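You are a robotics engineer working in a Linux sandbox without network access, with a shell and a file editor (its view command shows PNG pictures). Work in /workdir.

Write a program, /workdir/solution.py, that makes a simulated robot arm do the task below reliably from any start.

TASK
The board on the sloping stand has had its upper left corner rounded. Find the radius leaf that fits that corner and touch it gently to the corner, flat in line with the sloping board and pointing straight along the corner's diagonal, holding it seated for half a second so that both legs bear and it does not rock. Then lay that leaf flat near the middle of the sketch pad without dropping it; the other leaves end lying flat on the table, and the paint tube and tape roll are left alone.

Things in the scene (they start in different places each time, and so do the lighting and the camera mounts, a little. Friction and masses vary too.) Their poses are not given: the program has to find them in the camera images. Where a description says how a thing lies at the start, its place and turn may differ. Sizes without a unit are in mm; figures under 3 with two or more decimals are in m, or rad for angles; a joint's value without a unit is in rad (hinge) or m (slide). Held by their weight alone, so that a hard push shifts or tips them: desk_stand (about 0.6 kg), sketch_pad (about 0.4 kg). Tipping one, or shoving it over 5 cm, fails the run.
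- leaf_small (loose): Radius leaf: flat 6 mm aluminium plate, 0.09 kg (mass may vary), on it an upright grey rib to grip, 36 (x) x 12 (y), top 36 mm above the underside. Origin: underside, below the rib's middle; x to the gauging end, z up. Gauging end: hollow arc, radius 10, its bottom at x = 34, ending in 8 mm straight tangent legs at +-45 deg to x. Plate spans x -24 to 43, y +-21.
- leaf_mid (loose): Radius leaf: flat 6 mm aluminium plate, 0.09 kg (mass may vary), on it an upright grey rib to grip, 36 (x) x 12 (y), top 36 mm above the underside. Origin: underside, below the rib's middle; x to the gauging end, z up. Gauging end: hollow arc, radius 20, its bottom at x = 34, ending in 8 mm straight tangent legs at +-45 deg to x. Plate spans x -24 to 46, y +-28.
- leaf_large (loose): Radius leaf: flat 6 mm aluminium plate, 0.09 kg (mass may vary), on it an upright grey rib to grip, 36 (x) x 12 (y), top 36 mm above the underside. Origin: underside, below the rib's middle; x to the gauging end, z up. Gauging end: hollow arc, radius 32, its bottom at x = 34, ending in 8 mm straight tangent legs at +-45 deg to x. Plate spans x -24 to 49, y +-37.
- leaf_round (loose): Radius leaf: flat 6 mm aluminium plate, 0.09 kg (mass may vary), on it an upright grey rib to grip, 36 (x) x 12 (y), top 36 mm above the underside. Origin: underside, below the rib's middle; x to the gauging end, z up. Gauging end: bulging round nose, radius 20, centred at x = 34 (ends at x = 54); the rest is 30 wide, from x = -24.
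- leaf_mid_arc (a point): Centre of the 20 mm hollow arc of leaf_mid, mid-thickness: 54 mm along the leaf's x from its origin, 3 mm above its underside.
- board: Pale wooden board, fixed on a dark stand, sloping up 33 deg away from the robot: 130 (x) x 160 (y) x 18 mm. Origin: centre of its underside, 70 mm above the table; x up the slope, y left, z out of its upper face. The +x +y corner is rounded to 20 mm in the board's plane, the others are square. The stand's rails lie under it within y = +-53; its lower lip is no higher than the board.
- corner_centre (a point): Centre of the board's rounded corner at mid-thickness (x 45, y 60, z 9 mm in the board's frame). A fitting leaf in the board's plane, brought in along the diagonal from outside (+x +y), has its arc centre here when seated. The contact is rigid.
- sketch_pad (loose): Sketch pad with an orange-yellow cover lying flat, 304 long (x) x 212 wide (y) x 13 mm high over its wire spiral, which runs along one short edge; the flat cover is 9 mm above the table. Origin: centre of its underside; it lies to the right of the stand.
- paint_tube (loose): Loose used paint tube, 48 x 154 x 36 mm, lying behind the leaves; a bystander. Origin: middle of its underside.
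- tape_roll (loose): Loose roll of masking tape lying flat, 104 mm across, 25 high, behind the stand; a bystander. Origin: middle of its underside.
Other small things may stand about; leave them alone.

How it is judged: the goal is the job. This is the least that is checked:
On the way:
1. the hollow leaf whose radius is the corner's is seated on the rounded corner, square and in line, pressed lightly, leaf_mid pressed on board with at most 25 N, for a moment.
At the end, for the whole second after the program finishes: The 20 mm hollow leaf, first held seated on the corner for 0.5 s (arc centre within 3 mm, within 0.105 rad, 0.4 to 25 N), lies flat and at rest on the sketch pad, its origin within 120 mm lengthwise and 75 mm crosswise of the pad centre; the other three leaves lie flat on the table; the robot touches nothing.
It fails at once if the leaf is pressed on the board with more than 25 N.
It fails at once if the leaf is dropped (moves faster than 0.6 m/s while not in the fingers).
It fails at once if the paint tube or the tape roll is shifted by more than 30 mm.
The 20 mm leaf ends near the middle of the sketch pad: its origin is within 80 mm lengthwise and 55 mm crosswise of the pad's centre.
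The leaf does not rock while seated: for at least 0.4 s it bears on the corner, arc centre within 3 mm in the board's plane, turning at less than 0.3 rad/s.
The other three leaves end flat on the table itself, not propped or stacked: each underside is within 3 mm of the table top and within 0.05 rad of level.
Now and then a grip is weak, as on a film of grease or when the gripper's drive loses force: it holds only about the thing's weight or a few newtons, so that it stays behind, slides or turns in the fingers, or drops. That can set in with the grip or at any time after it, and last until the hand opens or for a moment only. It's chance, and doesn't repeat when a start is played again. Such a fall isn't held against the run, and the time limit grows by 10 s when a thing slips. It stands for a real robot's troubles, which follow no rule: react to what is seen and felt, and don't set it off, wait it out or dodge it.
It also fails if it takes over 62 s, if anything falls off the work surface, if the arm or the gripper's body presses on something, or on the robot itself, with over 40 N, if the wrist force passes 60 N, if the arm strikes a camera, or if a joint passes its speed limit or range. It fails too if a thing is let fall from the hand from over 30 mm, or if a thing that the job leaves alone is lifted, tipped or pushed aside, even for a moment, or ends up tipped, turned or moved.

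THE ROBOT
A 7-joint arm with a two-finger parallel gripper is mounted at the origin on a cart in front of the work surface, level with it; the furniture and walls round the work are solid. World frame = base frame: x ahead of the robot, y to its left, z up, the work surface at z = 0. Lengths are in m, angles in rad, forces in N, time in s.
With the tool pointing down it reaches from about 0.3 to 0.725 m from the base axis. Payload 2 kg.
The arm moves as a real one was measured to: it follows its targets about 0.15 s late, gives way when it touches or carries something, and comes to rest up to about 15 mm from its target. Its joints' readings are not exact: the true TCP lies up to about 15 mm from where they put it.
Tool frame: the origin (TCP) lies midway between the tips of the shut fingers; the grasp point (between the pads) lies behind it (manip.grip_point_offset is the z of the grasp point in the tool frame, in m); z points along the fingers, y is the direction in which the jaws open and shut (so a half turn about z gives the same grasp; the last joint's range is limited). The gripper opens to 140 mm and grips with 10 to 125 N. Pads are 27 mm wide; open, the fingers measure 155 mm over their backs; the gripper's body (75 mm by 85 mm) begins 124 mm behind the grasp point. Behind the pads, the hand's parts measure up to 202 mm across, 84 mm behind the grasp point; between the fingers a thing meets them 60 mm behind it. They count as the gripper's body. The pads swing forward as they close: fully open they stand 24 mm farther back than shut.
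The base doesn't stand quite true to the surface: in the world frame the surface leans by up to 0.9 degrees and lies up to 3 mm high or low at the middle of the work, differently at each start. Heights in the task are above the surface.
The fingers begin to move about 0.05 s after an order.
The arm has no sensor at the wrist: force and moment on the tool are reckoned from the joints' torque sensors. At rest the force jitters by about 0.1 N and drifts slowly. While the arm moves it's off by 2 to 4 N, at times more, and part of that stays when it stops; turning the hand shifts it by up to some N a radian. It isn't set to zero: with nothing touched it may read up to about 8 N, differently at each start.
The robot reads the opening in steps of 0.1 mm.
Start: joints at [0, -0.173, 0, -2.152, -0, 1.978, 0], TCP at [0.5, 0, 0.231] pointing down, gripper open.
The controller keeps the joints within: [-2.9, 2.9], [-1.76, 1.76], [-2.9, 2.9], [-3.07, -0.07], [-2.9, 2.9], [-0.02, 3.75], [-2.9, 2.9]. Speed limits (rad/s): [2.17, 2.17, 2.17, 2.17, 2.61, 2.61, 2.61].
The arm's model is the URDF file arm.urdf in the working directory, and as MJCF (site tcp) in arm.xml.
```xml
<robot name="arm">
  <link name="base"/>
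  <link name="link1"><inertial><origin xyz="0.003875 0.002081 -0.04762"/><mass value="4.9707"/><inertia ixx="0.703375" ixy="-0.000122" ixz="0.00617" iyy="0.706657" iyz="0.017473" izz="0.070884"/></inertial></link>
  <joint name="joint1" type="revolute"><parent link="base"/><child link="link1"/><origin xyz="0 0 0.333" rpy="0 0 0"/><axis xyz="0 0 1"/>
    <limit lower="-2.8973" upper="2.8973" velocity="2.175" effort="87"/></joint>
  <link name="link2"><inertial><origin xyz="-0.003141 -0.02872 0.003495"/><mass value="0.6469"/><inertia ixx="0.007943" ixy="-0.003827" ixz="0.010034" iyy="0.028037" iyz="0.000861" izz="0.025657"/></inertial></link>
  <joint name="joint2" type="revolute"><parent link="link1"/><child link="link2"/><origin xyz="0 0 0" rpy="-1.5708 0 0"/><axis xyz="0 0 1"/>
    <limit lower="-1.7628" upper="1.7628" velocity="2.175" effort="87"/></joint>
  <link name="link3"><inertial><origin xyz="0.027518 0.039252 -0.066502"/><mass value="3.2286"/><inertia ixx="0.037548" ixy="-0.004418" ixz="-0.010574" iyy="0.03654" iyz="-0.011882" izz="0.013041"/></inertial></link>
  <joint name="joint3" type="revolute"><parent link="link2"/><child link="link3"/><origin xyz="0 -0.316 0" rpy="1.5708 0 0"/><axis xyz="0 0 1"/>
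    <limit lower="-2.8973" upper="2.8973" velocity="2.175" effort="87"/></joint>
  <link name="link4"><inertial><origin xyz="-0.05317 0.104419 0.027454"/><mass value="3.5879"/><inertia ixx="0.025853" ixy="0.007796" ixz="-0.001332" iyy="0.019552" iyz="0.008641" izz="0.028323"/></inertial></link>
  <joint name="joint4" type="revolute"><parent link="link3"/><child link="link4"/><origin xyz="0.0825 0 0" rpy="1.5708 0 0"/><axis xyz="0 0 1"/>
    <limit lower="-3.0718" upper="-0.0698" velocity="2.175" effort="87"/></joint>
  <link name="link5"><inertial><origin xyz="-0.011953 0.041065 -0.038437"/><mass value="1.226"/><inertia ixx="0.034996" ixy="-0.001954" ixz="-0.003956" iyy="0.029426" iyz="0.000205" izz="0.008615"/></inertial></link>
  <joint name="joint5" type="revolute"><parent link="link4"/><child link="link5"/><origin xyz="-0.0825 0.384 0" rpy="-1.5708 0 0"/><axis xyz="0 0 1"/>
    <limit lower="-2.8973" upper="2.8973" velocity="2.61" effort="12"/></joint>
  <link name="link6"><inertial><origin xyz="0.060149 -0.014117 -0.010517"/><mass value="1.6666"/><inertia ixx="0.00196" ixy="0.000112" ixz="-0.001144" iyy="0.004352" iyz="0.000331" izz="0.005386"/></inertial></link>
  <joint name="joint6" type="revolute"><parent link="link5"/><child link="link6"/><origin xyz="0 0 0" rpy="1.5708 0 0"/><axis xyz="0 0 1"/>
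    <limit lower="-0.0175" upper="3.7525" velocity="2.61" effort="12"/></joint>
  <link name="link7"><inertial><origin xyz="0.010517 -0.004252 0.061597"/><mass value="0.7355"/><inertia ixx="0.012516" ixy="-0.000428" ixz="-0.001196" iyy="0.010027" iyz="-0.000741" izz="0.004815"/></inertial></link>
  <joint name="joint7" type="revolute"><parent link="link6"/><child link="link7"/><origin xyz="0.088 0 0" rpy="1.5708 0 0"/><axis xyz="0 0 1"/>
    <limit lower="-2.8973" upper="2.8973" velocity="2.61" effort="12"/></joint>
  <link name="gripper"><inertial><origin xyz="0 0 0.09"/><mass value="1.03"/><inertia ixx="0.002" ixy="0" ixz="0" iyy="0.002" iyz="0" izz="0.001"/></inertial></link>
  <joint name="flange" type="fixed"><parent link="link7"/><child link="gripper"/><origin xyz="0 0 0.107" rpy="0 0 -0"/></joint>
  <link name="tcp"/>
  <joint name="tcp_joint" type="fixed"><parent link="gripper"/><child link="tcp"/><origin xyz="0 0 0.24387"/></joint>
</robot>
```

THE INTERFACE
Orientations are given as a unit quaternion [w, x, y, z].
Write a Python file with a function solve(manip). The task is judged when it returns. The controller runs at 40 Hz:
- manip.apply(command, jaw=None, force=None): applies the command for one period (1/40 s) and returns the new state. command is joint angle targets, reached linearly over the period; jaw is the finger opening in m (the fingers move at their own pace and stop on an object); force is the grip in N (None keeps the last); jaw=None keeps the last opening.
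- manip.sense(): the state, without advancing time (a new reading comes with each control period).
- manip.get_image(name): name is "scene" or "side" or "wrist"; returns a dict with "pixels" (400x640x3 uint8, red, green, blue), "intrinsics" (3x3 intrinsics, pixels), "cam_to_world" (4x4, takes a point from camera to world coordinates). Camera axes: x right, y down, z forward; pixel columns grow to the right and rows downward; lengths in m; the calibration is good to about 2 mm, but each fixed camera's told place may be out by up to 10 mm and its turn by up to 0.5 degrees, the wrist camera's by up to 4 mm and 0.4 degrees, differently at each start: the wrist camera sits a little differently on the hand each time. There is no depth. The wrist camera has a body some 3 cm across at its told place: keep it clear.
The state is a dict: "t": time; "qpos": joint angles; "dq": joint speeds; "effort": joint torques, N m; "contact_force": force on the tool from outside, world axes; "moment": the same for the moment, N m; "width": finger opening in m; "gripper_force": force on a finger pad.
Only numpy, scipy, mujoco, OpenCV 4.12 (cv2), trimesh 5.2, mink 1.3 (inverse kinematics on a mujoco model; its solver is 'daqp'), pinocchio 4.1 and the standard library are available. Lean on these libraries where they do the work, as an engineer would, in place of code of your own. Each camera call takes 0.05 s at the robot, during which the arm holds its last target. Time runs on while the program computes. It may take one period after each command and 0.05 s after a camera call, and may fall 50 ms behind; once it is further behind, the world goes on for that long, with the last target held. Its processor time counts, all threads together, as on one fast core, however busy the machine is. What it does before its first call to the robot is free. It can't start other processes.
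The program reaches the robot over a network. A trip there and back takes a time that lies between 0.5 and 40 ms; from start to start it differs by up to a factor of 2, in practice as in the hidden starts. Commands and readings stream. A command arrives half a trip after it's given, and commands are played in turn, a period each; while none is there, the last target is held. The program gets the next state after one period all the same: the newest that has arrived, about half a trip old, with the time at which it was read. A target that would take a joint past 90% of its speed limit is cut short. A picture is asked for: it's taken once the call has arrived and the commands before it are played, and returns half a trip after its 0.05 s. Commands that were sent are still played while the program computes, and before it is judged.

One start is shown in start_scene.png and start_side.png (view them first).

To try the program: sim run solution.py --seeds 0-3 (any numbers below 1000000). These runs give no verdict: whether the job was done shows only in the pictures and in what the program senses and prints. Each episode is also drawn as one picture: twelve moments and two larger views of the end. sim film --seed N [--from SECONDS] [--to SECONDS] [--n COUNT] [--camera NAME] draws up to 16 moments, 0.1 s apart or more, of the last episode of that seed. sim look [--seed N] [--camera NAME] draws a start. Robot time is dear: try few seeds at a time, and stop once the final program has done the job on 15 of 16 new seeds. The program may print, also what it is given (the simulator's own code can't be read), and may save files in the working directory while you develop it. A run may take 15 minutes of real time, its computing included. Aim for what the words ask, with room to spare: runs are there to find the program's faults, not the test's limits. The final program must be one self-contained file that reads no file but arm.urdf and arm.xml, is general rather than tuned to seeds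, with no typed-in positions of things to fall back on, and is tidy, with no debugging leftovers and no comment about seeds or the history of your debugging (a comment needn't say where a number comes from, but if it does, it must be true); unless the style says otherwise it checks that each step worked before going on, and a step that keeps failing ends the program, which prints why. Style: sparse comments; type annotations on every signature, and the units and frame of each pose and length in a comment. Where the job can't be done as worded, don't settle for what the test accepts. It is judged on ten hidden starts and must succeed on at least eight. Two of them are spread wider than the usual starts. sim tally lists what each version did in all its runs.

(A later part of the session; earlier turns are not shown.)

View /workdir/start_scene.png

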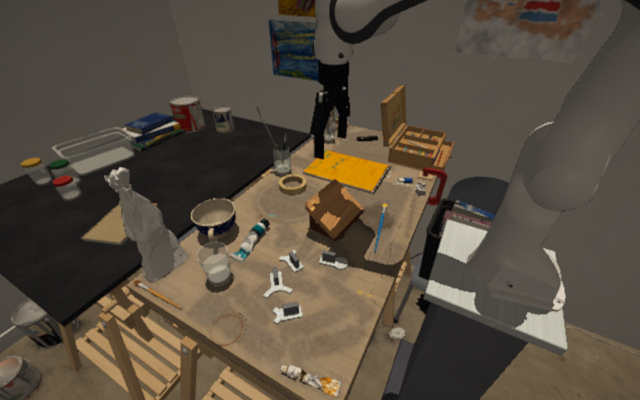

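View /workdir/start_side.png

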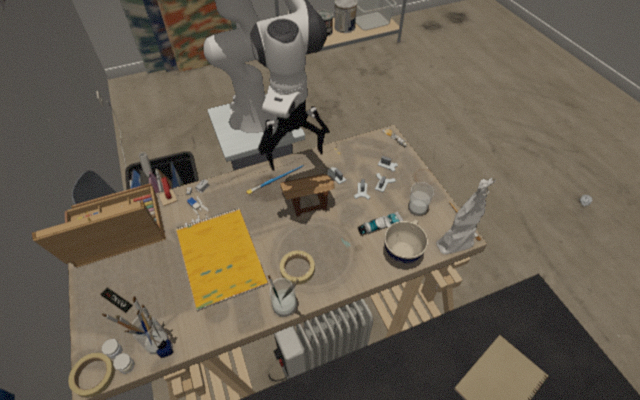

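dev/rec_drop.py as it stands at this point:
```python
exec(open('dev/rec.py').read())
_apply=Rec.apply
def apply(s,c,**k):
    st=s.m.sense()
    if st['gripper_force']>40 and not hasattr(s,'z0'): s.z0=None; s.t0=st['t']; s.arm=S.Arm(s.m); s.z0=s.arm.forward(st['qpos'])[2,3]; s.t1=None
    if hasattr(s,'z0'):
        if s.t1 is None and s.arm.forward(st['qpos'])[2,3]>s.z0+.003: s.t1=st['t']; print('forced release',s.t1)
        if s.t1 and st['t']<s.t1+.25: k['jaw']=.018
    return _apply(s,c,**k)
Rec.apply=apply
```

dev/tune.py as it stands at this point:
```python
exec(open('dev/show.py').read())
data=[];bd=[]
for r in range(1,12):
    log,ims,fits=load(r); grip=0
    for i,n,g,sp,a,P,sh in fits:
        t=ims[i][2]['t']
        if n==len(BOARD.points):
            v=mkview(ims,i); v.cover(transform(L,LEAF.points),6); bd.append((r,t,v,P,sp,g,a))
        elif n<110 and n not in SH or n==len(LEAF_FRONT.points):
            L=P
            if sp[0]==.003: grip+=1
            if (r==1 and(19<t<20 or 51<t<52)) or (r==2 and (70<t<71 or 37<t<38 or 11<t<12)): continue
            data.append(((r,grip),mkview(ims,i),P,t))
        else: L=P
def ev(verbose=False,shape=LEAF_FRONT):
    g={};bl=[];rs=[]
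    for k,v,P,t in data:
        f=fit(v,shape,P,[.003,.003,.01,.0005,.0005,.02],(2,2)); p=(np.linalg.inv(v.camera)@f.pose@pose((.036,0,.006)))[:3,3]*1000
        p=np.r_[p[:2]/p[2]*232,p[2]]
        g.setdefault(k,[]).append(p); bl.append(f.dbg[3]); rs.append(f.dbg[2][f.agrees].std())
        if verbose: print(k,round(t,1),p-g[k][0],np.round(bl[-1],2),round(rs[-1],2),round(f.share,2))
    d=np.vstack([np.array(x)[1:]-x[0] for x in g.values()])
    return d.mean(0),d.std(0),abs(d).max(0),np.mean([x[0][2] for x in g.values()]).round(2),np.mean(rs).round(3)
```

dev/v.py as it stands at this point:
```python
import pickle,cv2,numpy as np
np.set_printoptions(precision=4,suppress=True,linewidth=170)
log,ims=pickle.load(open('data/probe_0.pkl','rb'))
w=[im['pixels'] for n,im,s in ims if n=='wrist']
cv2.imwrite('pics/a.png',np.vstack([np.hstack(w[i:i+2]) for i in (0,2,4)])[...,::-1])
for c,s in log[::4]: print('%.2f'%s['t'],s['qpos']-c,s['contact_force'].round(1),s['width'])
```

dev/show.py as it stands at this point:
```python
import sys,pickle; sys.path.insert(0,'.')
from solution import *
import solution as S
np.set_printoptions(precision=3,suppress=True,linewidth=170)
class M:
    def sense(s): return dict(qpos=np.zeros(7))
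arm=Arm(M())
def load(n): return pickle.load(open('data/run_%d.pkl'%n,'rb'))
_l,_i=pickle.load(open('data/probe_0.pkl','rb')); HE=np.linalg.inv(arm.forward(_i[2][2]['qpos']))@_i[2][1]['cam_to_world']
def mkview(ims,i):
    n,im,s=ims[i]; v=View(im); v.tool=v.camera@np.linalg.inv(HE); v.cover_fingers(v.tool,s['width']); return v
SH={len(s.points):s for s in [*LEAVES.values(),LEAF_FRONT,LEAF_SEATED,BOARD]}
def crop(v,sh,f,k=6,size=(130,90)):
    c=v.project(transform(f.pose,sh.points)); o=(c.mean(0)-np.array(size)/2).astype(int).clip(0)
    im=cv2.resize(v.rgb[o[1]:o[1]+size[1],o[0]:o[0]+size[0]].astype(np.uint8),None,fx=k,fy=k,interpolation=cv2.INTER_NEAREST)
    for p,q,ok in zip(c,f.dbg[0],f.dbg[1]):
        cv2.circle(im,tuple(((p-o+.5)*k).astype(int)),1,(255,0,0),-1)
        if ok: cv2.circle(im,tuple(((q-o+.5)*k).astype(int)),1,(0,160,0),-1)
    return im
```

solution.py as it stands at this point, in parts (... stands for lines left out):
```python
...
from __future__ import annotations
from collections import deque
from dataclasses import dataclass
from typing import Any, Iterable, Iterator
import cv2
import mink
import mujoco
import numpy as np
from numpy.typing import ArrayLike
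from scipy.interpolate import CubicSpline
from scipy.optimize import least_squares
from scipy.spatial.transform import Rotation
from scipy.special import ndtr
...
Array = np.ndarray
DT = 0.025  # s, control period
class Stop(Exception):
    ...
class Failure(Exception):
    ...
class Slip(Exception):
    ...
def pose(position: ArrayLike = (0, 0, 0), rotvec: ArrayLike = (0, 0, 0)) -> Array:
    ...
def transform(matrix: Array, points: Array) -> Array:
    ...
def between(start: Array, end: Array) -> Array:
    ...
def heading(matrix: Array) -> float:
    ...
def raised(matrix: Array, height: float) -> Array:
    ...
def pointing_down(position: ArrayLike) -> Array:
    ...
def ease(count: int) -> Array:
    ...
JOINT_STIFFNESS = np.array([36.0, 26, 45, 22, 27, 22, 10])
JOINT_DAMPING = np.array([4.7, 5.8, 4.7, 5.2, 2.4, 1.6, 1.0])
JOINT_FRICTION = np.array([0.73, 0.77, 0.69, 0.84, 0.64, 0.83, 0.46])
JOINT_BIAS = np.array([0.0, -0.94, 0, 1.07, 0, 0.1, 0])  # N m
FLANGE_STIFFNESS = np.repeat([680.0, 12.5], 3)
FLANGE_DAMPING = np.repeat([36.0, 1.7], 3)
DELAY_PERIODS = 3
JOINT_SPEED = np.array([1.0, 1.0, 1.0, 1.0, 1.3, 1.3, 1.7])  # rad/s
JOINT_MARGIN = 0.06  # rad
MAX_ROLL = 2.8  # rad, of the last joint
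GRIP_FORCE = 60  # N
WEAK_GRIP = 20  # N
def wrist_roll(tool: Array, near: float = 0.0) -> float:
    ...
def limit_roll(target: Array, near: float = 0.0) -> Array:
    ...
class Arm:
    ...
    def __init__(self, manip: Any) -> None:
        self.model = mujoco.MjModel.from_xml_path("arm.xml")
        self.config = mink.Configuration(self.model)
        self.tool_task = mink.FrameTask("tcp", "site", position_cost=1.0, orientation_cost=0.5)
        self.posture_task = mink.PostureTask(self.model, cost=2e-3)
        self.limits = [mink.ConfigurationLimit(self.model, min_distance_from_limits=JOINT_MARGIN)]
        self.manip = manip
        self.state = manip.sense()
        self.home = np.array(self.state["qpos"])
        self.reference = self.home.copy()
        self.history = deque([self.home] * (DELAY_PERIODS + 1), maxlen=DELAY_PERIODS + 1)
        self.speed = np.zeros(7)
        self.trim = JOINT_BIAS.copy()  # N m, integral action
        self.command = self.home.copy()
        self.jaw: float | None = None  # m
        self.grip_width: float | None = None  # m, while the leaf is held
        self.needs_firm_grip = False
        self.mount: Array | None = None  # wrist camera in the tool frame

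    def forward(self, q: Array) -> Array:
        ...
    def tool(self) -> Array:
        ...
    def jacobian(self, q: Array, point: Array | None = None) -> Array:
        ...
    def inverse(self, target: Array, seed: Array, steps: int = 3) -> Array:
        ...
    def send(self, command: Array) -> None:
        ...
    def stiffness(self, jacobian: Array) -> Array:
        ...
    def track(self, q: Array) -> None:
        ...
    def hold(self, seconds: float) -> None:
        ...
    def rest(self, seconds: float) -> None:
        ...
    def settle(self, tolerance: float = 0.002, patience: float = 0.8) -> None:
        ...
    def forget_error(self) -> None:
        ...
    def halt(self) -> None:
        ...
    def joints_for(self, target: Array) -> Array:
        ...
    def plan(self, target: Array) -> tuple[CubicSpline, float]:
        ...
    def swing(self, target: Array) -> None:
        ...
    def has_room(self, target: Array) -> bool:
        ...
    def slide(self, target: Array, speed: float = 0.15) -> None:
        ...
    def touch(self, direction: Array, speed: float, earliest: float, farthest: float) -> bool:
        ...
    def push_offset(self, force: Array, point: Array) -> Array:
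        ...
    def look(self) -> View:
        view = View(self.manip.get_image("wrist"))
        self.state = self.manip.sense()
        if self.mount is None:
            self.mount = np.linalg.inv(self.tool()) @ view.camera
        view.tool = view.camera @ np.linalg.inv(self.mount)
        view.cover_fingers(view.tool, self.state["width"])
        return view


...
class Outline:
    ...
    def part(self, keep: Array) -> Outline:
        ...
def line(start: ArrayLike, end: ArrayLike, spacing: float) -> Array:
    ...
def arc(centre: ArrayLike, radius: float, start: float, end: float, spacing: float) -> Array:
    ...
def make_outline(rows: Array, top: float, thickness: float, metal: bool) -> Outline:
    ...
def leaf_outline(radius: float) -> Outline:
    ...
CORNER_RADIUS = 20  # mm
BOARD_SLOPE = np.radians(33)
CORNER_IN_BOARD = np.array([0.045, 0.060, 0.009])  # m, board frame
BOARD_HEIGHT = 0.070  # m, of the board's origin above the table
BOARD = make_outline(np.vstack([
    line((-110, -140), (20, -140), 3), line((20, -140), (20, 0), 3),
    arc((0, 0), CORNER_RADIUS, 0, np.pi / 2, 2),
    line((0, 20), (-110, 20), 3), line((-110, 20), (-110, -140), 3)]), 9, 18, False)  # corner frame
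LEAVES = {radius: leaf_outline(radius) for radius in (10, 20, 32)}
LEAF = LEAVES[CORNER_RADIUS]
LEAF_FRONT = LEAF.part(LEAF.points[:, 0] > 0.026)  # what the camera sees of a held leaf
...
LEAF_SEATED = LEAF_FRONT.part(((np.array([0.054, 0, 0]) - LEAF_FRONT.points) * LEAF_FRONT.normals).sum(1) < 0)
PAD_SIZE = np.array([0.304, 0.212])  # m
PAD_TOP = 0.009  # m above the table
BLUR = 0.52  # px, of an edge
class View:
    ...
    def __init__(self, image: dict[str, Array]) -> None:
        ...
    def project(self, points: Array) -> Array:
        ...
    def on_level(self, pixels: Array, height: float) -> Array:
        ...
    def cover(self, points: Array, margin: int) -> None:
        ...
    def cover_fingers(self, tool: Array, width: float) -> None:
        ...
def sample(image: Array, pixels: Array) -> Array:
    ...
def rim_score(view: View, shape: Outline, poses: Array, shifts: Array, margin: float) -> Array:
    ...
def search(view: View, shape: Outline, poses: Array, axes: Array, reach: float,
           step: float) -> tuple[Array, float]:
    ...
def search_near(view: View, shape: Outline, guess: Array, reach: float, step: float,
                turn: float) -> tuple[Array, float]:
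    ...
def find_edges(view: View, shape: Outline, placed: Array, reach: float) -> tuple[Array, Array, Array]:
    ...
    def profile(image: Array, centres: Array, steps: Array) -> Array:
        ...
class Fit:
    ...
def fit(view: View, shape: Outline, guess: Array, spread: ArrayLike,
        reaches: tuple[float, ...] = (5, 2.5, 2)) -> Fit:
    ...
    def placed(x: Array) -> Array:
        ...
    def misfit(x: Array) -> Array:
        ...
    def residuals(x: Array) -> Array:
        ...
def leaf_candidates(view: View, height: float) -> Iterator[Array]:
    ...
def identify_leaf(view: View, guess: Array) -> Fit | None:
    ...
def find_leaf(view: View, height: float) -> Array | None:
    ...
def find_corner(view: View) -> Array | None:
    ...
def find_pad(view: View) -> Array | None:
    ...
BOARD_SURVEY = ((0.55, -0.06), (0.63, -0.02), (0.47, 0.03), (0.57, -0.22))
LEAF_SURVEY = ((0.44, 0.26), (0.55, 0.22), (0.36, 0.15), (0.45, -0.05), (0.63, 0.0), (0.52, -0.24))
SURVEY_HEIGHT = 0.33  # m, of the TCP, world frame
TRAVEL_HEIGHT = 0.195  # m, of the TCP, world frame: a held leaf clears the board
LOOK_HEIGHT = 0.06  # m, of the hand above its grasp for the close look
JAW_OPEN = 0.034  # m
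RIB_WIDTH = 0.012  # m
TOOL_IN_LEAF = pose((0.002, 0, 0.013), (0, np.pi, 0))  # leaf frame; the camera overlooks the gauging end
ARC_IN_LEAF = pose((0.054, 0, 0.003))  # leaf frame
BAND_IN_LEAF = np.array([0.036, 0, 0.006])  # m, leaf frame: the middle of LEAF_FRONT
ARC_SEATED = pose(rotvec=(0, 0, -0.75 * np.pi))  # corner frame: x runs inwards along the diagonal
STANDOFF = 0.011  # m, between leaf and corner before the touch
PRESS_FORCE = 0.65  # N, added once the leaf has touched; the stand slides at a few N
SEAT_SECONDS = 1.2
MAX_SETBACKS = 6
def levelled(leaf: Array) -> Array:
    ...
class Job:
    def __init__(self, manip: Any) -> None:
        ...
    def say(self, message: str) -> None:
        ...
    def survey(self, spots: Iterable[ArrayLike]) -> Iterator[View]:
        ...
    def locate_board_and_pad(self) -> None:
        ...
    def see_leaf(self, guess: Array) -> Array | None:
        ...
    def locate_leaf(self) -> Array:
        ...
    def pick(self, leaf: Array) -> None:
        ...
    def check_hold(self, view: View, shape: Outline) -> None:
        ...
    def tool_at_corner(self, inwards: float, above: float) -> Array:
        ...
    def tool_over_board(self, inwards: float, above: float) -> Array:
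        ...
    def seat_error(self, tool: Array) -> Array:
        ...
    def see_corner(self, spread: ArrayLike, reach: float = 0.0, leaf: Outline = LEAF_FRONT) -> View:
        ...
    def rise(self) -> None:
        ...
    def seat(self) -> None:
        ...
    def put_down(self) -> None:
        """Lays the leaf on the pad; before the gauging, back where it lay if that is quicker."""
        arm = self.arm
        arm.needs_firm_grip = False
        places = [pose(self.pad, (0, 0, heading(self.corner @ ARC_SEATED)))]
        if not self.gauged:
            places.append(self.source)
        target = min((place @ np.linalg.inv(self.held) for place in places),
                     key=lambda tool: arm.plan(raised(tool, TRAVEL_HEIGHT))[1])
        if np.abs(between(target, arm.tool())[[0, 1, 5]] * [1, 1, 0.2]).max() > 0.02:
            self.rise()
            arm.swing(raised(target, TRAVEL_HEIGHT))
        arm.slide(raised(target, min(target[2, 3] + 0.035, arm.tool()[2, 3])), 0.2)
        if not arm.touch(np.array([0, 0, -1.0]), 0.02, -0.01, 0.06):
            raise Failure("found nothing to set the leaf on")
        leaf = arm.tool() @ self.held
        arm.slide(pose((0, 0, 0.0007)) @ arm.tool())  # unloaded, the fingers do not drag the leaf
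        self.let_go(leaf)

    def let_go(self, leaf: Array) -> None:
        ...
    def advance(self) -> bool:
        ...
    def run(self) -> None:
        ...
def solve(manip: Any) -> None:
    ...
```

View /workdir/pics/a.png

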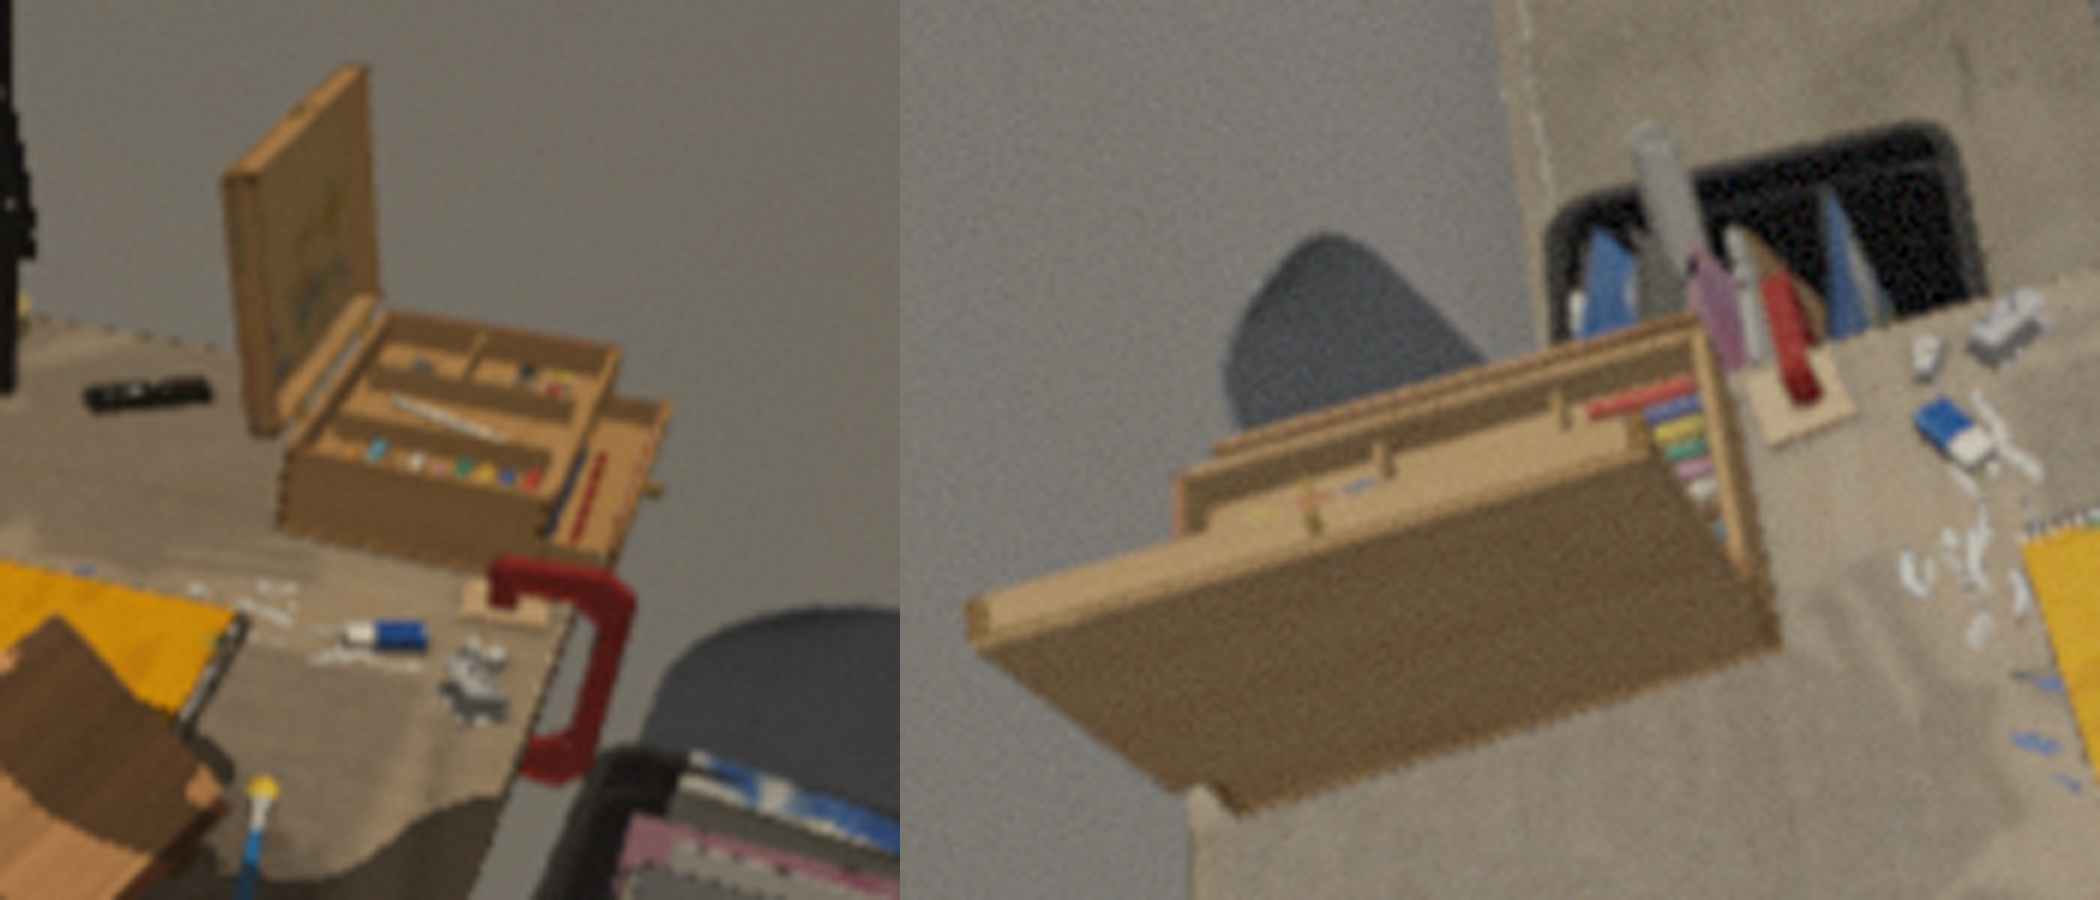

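```bash
cd /workdir; python - <<'E'
import pickle,cv2,numpy as np
log,ims=pickle.load(open('data/probe_0.pkl','rb'))
P=[im['intrinsics']@np.linalg.inv(im['cam_to_world'])[:3] for n,im,s in ims[:2]]
X=cv2.triangulatePoints(P[0],P[1],np.array([[340+225/6],[70+178/6]]),np.array([[20+(1648-900)/6],[130+455/6]])); print((X[:3]/X[3]).ravel())
E
sim run solution.py --seeds 108-115 | grep -v drawn
```

```text
[ 0.49019947 -0.42166178  0.23314275]
seed 108: ran (29.77 s, 1.63 s of it while the program computed)
  peaks (forces smoothed over 0.04 s; joint_speed as a share of its limit): {'wrist_N': 8.07, 'joint_speed': 0.77}
  printed:
      1.6 s  corner at [0.486 0.064 0.102], pad at [ 0.581 -0.248  0.009]
      3.3 s  20 mm leaf at [ 0.359  0.349 -0.   ], heading 1.41
     20.6 s  held seated, seen 1.2 mm and 0.005 rad out
     28.5 s  done: the leaf lies on the pad
seed 109: ran (28.43 s, 1.98 s of it while the program computed)
  peaks (forces smoothed over 0.04 s; joint_speed as a share of its limit): {'wrist_N': 4.34, 'joint_speed': 0.75}
  printed:
      1.4 s  corner at [ 0.574 -0.067  0.102], pad at [ 0.558 -0.343  0.009]
      3.1 s  20 mm leaf at [0.357 0.272 0.001], heading 2.43
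     20.0 s  held seated, seen 0.8 mm and 0.010 rad out
     27.1 s  done: the leaf lies on the pad
seed 110: ran (30.75 s, 2.42 s of it while the program computed)
  peaks (forces smoothed over 0.04 s; joint_speed as a share of its limit): {'wrist_N': 8.47, 'joint_speed': 0.77}
  printed:
      1.5 s  corner at [0.53  0.064 0.102], pad at [ 0.543 -0.212  0.009]
      3.4 s  20 mm leaf at [0.333 0.34  0.002], heading 0.93
     22.3 s  held seated, seen 0.8 mm and 0.004 rad out
     29.4 s  done: the leaf lies on the pad
seed 111: ran (28.88 s, 1.88 s of it while the program computed)
  peaks (forces smoothed over 0.04 s; joint_speed as a share of its limit): {'wrist_N': 4.89, 'joint_speed': 0.78}
  printed:
      1.6 s  corner at [0.482 0.035 0.102], pad at [ 0.598 -0.337  0.009]
      3.3 s  20 mm leaf at [0.344 0.287 0.002], heading 2.51
     19.3 s  held seated, seen 1.0 mm and 0.006 rad out
     27.5 s  done: the leaf lies on the pad
seed 112: ran (31.82 s, 2.49 s of it while the program computed)
  peaks (forces smoothed over 0.04 s; joint_speed as a share of its limit): {'wrist_N': 5.56, 'joint_speed': 0.76}
  printed:
      1.7 s  corner at [ 0.543 -0.028  0.102], pad at [ 0.563 -0.307  0.009]
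      3.5 s  20 mm leaf at [0.459 0.262 0.003], heading 0.40
     22.9 s  held seated, seen 1.0 mm and 0.006 rad out
     30.5 s  done: the leaf lies on the pad
seed 113: ran (27.42 s, 1.52 s of it while the program computed)
  peaks (forces smoothed over 0.04 s; joint_speed as a share of its limit): {'wrist_N': 6.03, 'joint_speed': 0.64}
  printed:
      1.0 s  corner at [ 0.575 -0.024  0.102], pad at [ 0.545 -0.285  0.009]
      2.6 s  20 mm leaf at [0.481 0.062 0.008], heading 3.01
     19.1 s  held seated, seen 0.3 mm and 0.004 rad out
     26.1 s  done: the leaf lies on the pad
seed 114: ran (28.75 s, 1.44 s of it while the program computed)
  peaks (forces smoothed over 0.04 s; joint_speed as a share of its limit): {'wrist_N': 7.74, 'joint_speed': 0.78}
  printed:
      1.5 s  corner at [ 0.54  -0.035  0.102], pad at [ 0.596 -0.332  0.009]
      3.2 s  20 mm leaf at [0.478 0.077 0.006], heading -1.90
     19.3 s  held seated, seen 0.7 mm and 0.003 rad out
     27.4 s  done: the leaf lies on the pad
seed 115: ran (28.86 s, 1.64 s of it while the program computed)
  peaks (forces smoothed over 0.04 s; joint_speed as a share of its limit): {'wrist_N': 6.19, 'joint_speed': 0.78}
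  printed:
      1.0 s  corner at [0.598 0.002 0.102], pad at [ 0.541 -0.263  0.009]
      2.7 s  20 mm leaf at [0.565 0.298 0.001], heading -1.83
     20.4 s  held seated, seen 0.7 mm and 0.008 rad out
     27.5 s  done: the leaf lies on the pad
8 run
```

```bash
cd /workdir; python - <<'E'
exec(open('dev/ed.py').read())
sub(("        places = [pose(self.pad, (0, 0, heading(self.corner @ ARC_SEATED)))]\n",
"""        # On the pad the leaf points at the stand: that keeps the camera over ground known to be low.
        towards = self.corner[:3, 3] - self.pad
        places = [pose(self.pad, (0, 0, np.arctan2(towards[1], towards[0])))]
"""))
E
cat > dev/rec_err.py <<'E'
exec(open('dev/rec.py').read())
_sc=S.Job.see_corner
def sc(self,*a,**k):
    c0=self.corner; b=self.seat_error(self.arm.tool())[:3]*1000; v=_sc(self,*a,**k)
    print('   before',b,'after',self.seat_error(v.tool)[:3]*1000,'board',S.between(c0@S.ARC_SEATED,self.corner@S.ARC_SEATED)[:3]*1000,'depths',np.array([s[2]-self.sightings[0][2] for s in self.sightings])*1000); return v
S.Job.see_corner=sc
E
sim run dev/rec_err.py --seeds 108-111 | grep -v -e drawn -e CLEAR
```

```text
seed 108: ran (29.68 s, 1.38 s of it while the program computed)
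  peaks (forces smoothed over 0.04 s; joint_speed as a share of its limit): {'wrist_N': 8.25, 'joint_speed': 0.77}
  printed:
      0.9 s  corner at [0.486 0.064 0.102], pad at [ 0.581 -0.248  0.009]
      2.6 s  20 mm leaf at [ 0.359  0.349 -0.001], heading 1.41
       before [40.347 -0.234 60.429] after [46.242 12.383 51.552] board [ -6.794 -11.364   9.94 ] depths [ 0.     0.176 -0.83 ]
       before [34.542  0.607 31.603] after [34.74   1.503 32.172] board [-0.08  -0.983 -0.031] depths [ 0.     0.176 -0.83  -1.284]
       before [-11.005  -0.109  -0.105] after [-11.092   0.79    0.414] board [ 0.334 -0.881  0.   ] depths [ 0.     0.176 -0.83  -1.284 -2.45 ]
       before [ 0.134 -0.218  0.277] after [0.214 0.074 0.599] board [ 0.037 -0.274  0.008] depths [ 0.     0.176 -0.83  -1.284 -2.45  -2.246]
     20.5 s  held seated, seen 0.6 mm and 0.003 rad out
     28.3 s  done: the leaf lies on the pad
    saved run 27
seed 109: ran (27.97 s, 1.48 s of it while the program computed)
  peaks (forces smoothed over 0.04 s; joint_speed as a share of its limit): {'wrist_N': 4.75, 'joint_speed': 0.75}
  printed:
      1.0 s  corner at [ 0.574 -0.067  0.102], pad at [ 0.558 -0.343  0.009]
      2.6 s  20 mm leaf at [0.357 0.272 0.001], heading 2.43
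       before [40.584 -1.041 59.615] after [55.67   4.823 54.684] board [-15.104  -5.314   5.466] depths [ 0.     0.474 -0.642]
       before [34.549  1.207 31.273] after [35.235  1.691 31.313] board [-0.521 -0.435  0.425] depths [ 0.     0.474 -0.642 -0.864]
       before [-10.305   0.026  -0.211] after [-11.361  -0.227   0.28 ] board [ 1.164  0.167 -0.   ] depths [ 0.     0.474 -0.642 -0.864 -1.027]
       before [-0.392 -0.316 -0.072] after [-0.3    0.14   0.199] board [-0.185 -0.136 -0.002] depths [ 0.     0.474 -0.642 -0.864 -1.027 -3.35 ]
     19.5 s  held seated, seen 0.4 mm and 0.010 rad out
     26.6 s  done: the leaf lies on the pad
    saved run 26
seed 110: ran (34.64 s, 1.33 s of it while the program computed)
  peaks (forces smoothed over 0.04 s; joint_speed as a share of its limit): {'wrist_N': 8.45, 'joint_speed': 0.77}
  printed:
      1.0 s  corner at [0.53  0.064 0.102], pad at [ 0.543 -0.212  0.009]
      2.6 s  20 mm leaf at [0.333 0.34  0.002], heading 0.94
      9.0 s  the grip has given way
       before [40.088  0.264 60.756] after [52.114 10.037 52.948] board [-13.563 -10.587   9.995] depths [ 0.    -0.102 -1.295]
       before [34.643  0.648 31.619] after [35.057  1.843 32.84 ] board [-0.24  -1.196 -0.489] depths [ 0.    -0.102 -1.295 -1.328]
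       before [-10.35    0.308   0.259] after [-11.353   0.051   1.006] board [ 1.198  0.204 -0.   ] depths [ 0.    -0.102 -1.295 -1.328 -1.447]
       before [-0.15  -0.322 -0.025] after [ 0.007 -0.083  0.151] board [-0.172 -0.297 -0.007] depths [ 0.    -0.102 -1.295 -1.328 -1.447 -2.246]
     26.1 s  held seated, seen 0.2 mm and 0.003 rad out
     33.3 s  done: the leaf lies on the pad
    saved run 25
seed 111: ran (28.87 s, 1.82 s of it while the program computed)
  peaks (forces smoothed over 0.04 s; joint_speed as a share of its limit): {'wrist_N': 4.76, 'joint_speed': 0.78}
  printed:
      0.9 s  corner at [0.482 0.035 0.102], pad at [ 0.598 -0.337  0.009]
      2.6 s  20 mm leaf at [0.344 0.287 0.002], heading 2.51
       before [40.853 -0.573 60.174] after [58.289  4.731 56.442] board [-16.493  -1.907   2.826] depths [0.    0.103 0.71 ]
       before [33.985  0.304 31.964] after [34.58   1.802 32.133] board [-0.424 -1.59   0.087] depths [ 0.     0.103  0.71  -0.634]
       before [-10.367   0.503   0.39 ] after [-10.979   0.035   0.494] board [0.685 0.499 0.   ] depths [ 0.     0.103  0.71  -0.634  0.206]
       before [ 0.091 -0.322  0.151] after [-0.235 -0.27   0.35 ] board [ 0.366 -0.179  0.006] depths [ 0.     0.103  0.71  -0.634  0.206 -0.619]
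     19.0 s  held seated, seen 0.5 mm and 0.004 rad out
     27.4 s  done: the leaf lies on the pad
    saved run 24
4 run
```

```bash
cd /workdir; python - <<'E'
import pickle,numpy as np
for r in (25,27):
    log,ims,fits=pickle.load(open('data/run_%d.pkl'%r,'rb')); F=np.array([s['contact_force'] for c,s in log]); d=np.linalg.norm(F[6:]-F[:-6],axis=1)
    for k in np.argsort(-d)[:3]: s=log[k+6][1]; print(r,round(s['t'],2),d[k].round(1),s['width'],round(s['gripper_force']))
E
sim run solution.py --seeds 200-207 | grep -v -e drawn -e printed
```

```text
25 31.55 10.3 0.009170000000000001 61
25 9.06 7.3 0.011659000000000001 6
25 10.28 6.4 0.008646000000000001 65
27 8.44 11.6 0.009301 61
27 8.29 10.9 0.011790000000000002 10
27 26.57 7.4 0.009301 62
seed 200: ran (28.32 s, 2.19 s of it while the program computed)
  peaks (forces smoothed over 0.04 s; joint_speed as a share of its limit): {'wrist_N': 7.14, 'joint_speed': 0.77}
      1.5 s  corner at [0.597 0.02  0.102], pad at [ 0.557 -0.238  0.009]
      3.2 s  20 mm leaf at [0.536 0.194 0.011], heading 1.97
     20.1 s  held seated, seen 1.1 mm and 0.006 rad out
     27.0 s  done: the leaf lies on the pad
seed 201: ran (40.86 s, 1.71 s of it while the program computed)
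  peaks (forces smoothed over 0.04 s; joint_speed as a share of its limit): {'wrist_N': 5.53, 'joint_speed': 0.77}
      1.6 s  corner at [0.562 0.087 0.102], pad at [ 0.578 -0.294  0.009]
      3.3 s  20 mm leaf at [0.386 0.342 0.   ], heading 3.06
     11.9 s  the grip has given way
     31.3 s  held seated, seen 1.0 mm and 0.004 rad out
     39.6 s  done: the leaf lies on the pad
seed 202: ran (29.58 s, 2.11 s of it while the program computed)
  peaks (forces smoothed over 0.04 s; joint_speed as a share of its limit): {'wrist_N': 5.54, 'joint_speed': 0.78}
      1.4 s  corner at [0.573 0.062 0.102], pad at [ 0.543 -0.333  0.009]
      3.2 s  20 mm leaf at [0.368 0.223 0.001], heading -1.38
     20.3 s  held seated, seen 0.9 mm and 0.005 rad out
     28.3 s  done: the leaf lies on the pad
seed 203: ran (29.54 s, 1.99 s of it while the program computed)
  peaks (forces smoothed over 0.04 s; joint_speed as a share of its limit): {'wrist_N': 5.94, 'joint_speed': 0.77}
      1.4 s  corner at [ 0.645 -0.012  0.102], pad at [ 0.571 -0.281  0.009]
      3.1 s  20 mm leaf at [ 0.429  0.324 -0.002], heading 1.38
     21.3 s  held seated, seen 1.3 mm and 0.003 rad out
     28.2 s  done: the leaf lies on the pad
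seed 204: ran (28.12 s, 0.78 s of it while the program computed)
  peaks (forces smoothed over 0.04 s; joint_speed as a share of its limit): {'wrist_N': 5.15, 'joint_speed': 0.77}
      1.0 s  corner at [ 0.609 -0.059  0.102], pad at [ 0.524 -0.344  0.009]
      2.6 s  20 mm leaf at [0.433 0.326 0.004], heading -0.85
     19.6 s  held seated, seen 0.2 mm and 0.004 rad out
     26.8 s  done: the leaf lies on the pad
seed 205: ran (28.61 s, 1.02 s of it while the program computed)
  peaks (forces smoothed over 0.04 s; joint_speed as a share of its limit): {'wrist_N': 6.89, 'joint_speed': 0.77}
      0.9 s  corner at [0.487 0.036 0.102], pad at [ 0.551 -0.231  0.009]
      2.6 s  20 mm leaf at [0.487 0.229 0.008], heading 1.41
     19.9 s  held seated, seen 0.5 mm and 0.003 rad out
     27.3 s  done: the leaf lies on the pad
seed 206: ran (31.39 s, 1.42 s of it while the program computed)
  peaks (forces smoothed over 0.04 s; joint_speed as a share of its limit): {'wrist_N': 8.26, 'joint_speed': 0.76}
      1.1 s  corner at [ 0.626 -0.019  0.102], pad at [ 0.572 -0.314  0.009]
      2.8 s  20 mm leaf at [0.473 0.053 0.004], heading 0.25
     22.2 s  held seated, seen 1.1 mm and 0.003 rad out
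     30.0 s  done: the leaf lies on the pad
seed 207: ran (40.94 s, 2.01 s of it while the program computed)
  peaks (forces smoothed over 0.04 s; joint_speed as a share of its limit): {'wrist_N': 5.89, 'joint_speed': 0.76}
      3.9 s  corner at [ 0.421 -0.142  0.102], pad at [ 0.623 -0.347  0.009]
      5.3 s  20 mm leaf at [0.448 0.146 0.007], heading 1.78
     22.1 s  the leaf is not seated: 1.0 mm and 0.004 rad out
     30.8 s  held seated, seen 0.9 mm and 0.005 rad out
     39.6 s  done: the leaf lies on the pad
8 run
```

```bash
cd /workdir; python - <<'E'
exec(open('dev/ed.py').read())
sub(("        self.mount: Array | None = None  # wrist camera in the tool frame\n",
"""        # The wrist camera in the tool frame, taken now while the arm stands quite still.
        self.mount = np.linalg.inv(self.tool()) @ manip.get_image("wrist")["cam_to_world"]
"""),
("""        if self.mount is None:
            self.mount = np.linalg.inv(self.tool()) @ view.camera
""",""))
E
sim run dev/rec_err.py --seeds 207 | grep -v -e drawn;  sim run dev/rec_err.py --seeds 203 | grep -v -e drawn; sim film --seed 207 --from 10 --to 22 --n 8 --camera scene
```

```text
seed 207: ran (6.42 s, 0.34 s of it while the program computed)
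  peaks (forces smoothed over 0.04 s; joint_speed as a share of its limit): {'wrist_N': 2.73, 'joint_speed': 0.52}
  printed:
    stopped: cannot find the board
    saved run 28
1 run
seed 203: ran (29.2 s, 1.47 s of it while the program computed)
  peaks (forces smoothed over 0.04 s; joint_speed as a share of its limit): {'wrist_N': 6.05, 'joint_speed': 0.77}
  printed:
      1.0 s  corner at [ 0.644 -0.012  0.102], pad at [ 0.571 -0.281  0.009]
      2.6 s  20 mm leaf at [ 0.429  0.324 -0.002], heading 1.38
       CLEAR 0.314
       before [40.115 -0.228 60.299] after [56.178  9.07  56.75 ] board [-15.564  -8.675   3.474] depths [0.    0.53  0.021]
       before [33.54   0.404 31.042] after [33.15   0.2   30.835] board [0.4   0.201 0.234] depths [ 0.     0.53   0.021 -0.144]
       before [-10.607  -0.222   0.119] after [-10.977  -0.767   0.124] board [0.43  0.538 0.   ] depths [ 0.     0.53   0.021 -0.144 -0.351]
       before [ 0.54  -0.376  0.188] after [-0.176 -0.449  0.268] board [ 0.694  0.05  -0.014] depths [ 0.     0.53   0.021 -0.144 -0.351 -0.24 ]
     20.8 s  held seated, seen 0.6 mm and 0.005 rad out
     27.8 s  done: the leaf lies on the pad
    saved run 29
1 run
picture: /workdir/pics/part_4_207.png
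```

```bash
cd /workdir; cat > dev/tb.py <<'E'
exec(open('dev/show.py').read())
_s=S.search; last={}
def sr(*a):
    r=_s(*a); last['r']=r; return r
S.search=sr
def run(v):
    c=S.find_corner(v); T,sc=last['r']; im=(v.rgb*(.5+.5*v.free[...,None])).astype(np.uint8)
    for p in v.project(transform(T,BOARD.points)): cv2.circle(im,tuple(p.round().astype(int)),1,(255,0,0),-1)
    return im,sc,T,c
E
python - <<'E'
exec(open('dev/tb.py').read())
log,ims,fits=load(28); out=[]
for i in range(len(ims)):
    if ims[i][0]=='wrist':
        v=mkview(ims,i); im,sc,T,c=run(v); out.append(im); print(i,round(sc,2),T[:3,3],heading(T),v.table)
out.append(np.repeat(np.clip((v.warmth-v.table)*300+128,0,255).astype(np.uint8)[...,None],3,2))
cv2.imwrite('pics/a.png',np.vstack([np.hstack(out[:3]),np.hstack(out[3:6])])[...,::-1])
E
```

View /workdir/pics/a.png

```text
Traceback (most recent call last):
  File "<stdin>", line 1, in <module>
  File "<string>", line 1, in <module>
  File "<string>", line 7, in <module>
  File "/workdir/solution.py", line 127, in __init__
    self.mount = np.linalg.inv(self.tool()) @ manip.get_image("wrist")["cam_to_world"]
                                              ^^^^^^^^^^^^^^^
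AttributeError: 'M' object has no attribute 'get_image'
```

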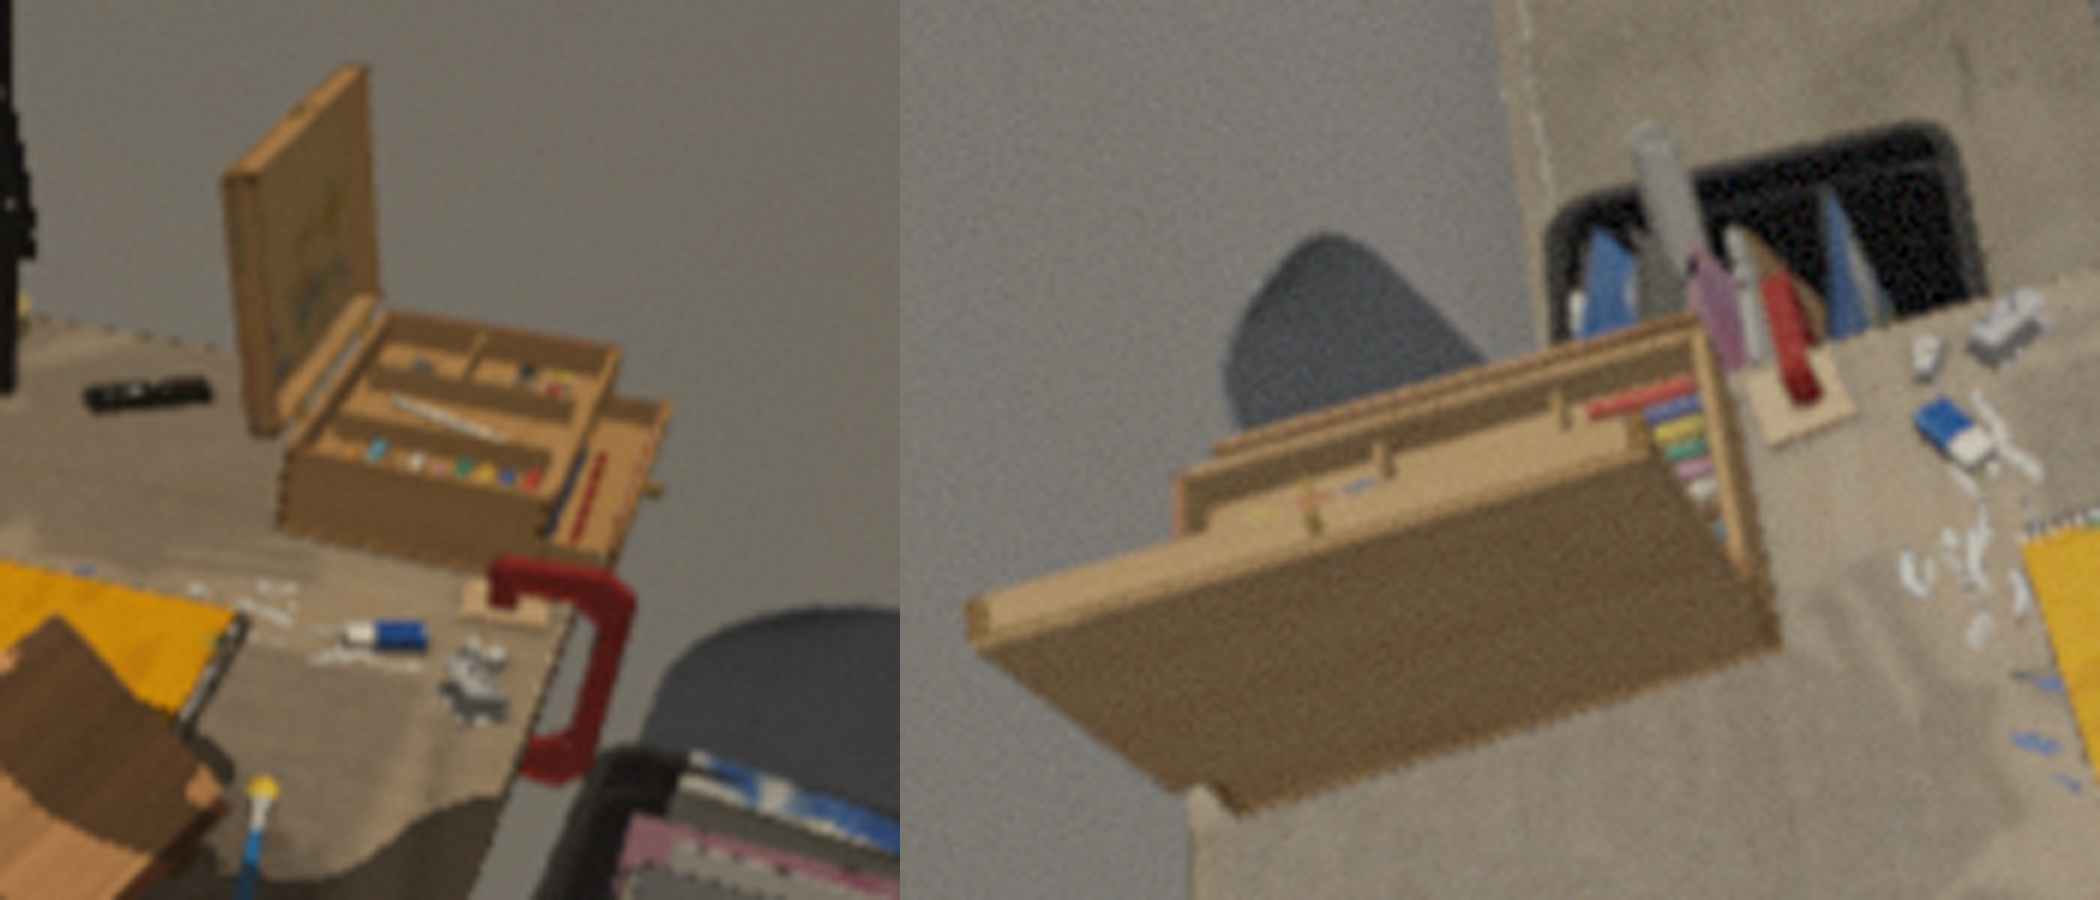

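```bash
cd /workdir; sed -i 's/^    def sense(s): return dict(qpos=np.zeros(7))/&\n    def get_image(s,n): return dict(cam_to_world=np.eye(4))/' dev/show.py
python - <<'E'
exec(open('dev/tb.py').read())
log,ims,fits=load(28); out=[]
for i in range(len(ims)):
    if ims[i][0]=='wrist':
        v=mkview(ims,i); im,sc,T,c=run(v); out.append(im); print(i,round(sc,2),T[:3,3],heading(T),v.table)
        if len(out)==4: w=v
out.append(np.repeat(np.clip((w.warmth-w.table)*300+128,0,255).astype(np.uint8)[...,None],3,2))
cv2.imwrite('pics/a.png',np.vstack([np.hstack(out[:3]),np.hstack(out[3:6])])[...,::-1])
E
```

View /workdir/pics/a.png

```text
0 0.49 [ 0.435 -0.129  0.102] 0.02499999999999996 0.23546171188354492
1 0.46 [ 0.436 -0.134  0.102] -0.02499999999999996 0.23528528213500977
2 0.36 [ 0.644 -0.06   0.102] 0.18749999999999997 0.22549772262573242
3 0.54 [ 0.421 -0.142  0.102] 0.0 0.23354601860046387
4 0.3 [ 0.486 -0.417  0.102] 0.3375 0.23418259620666504
```

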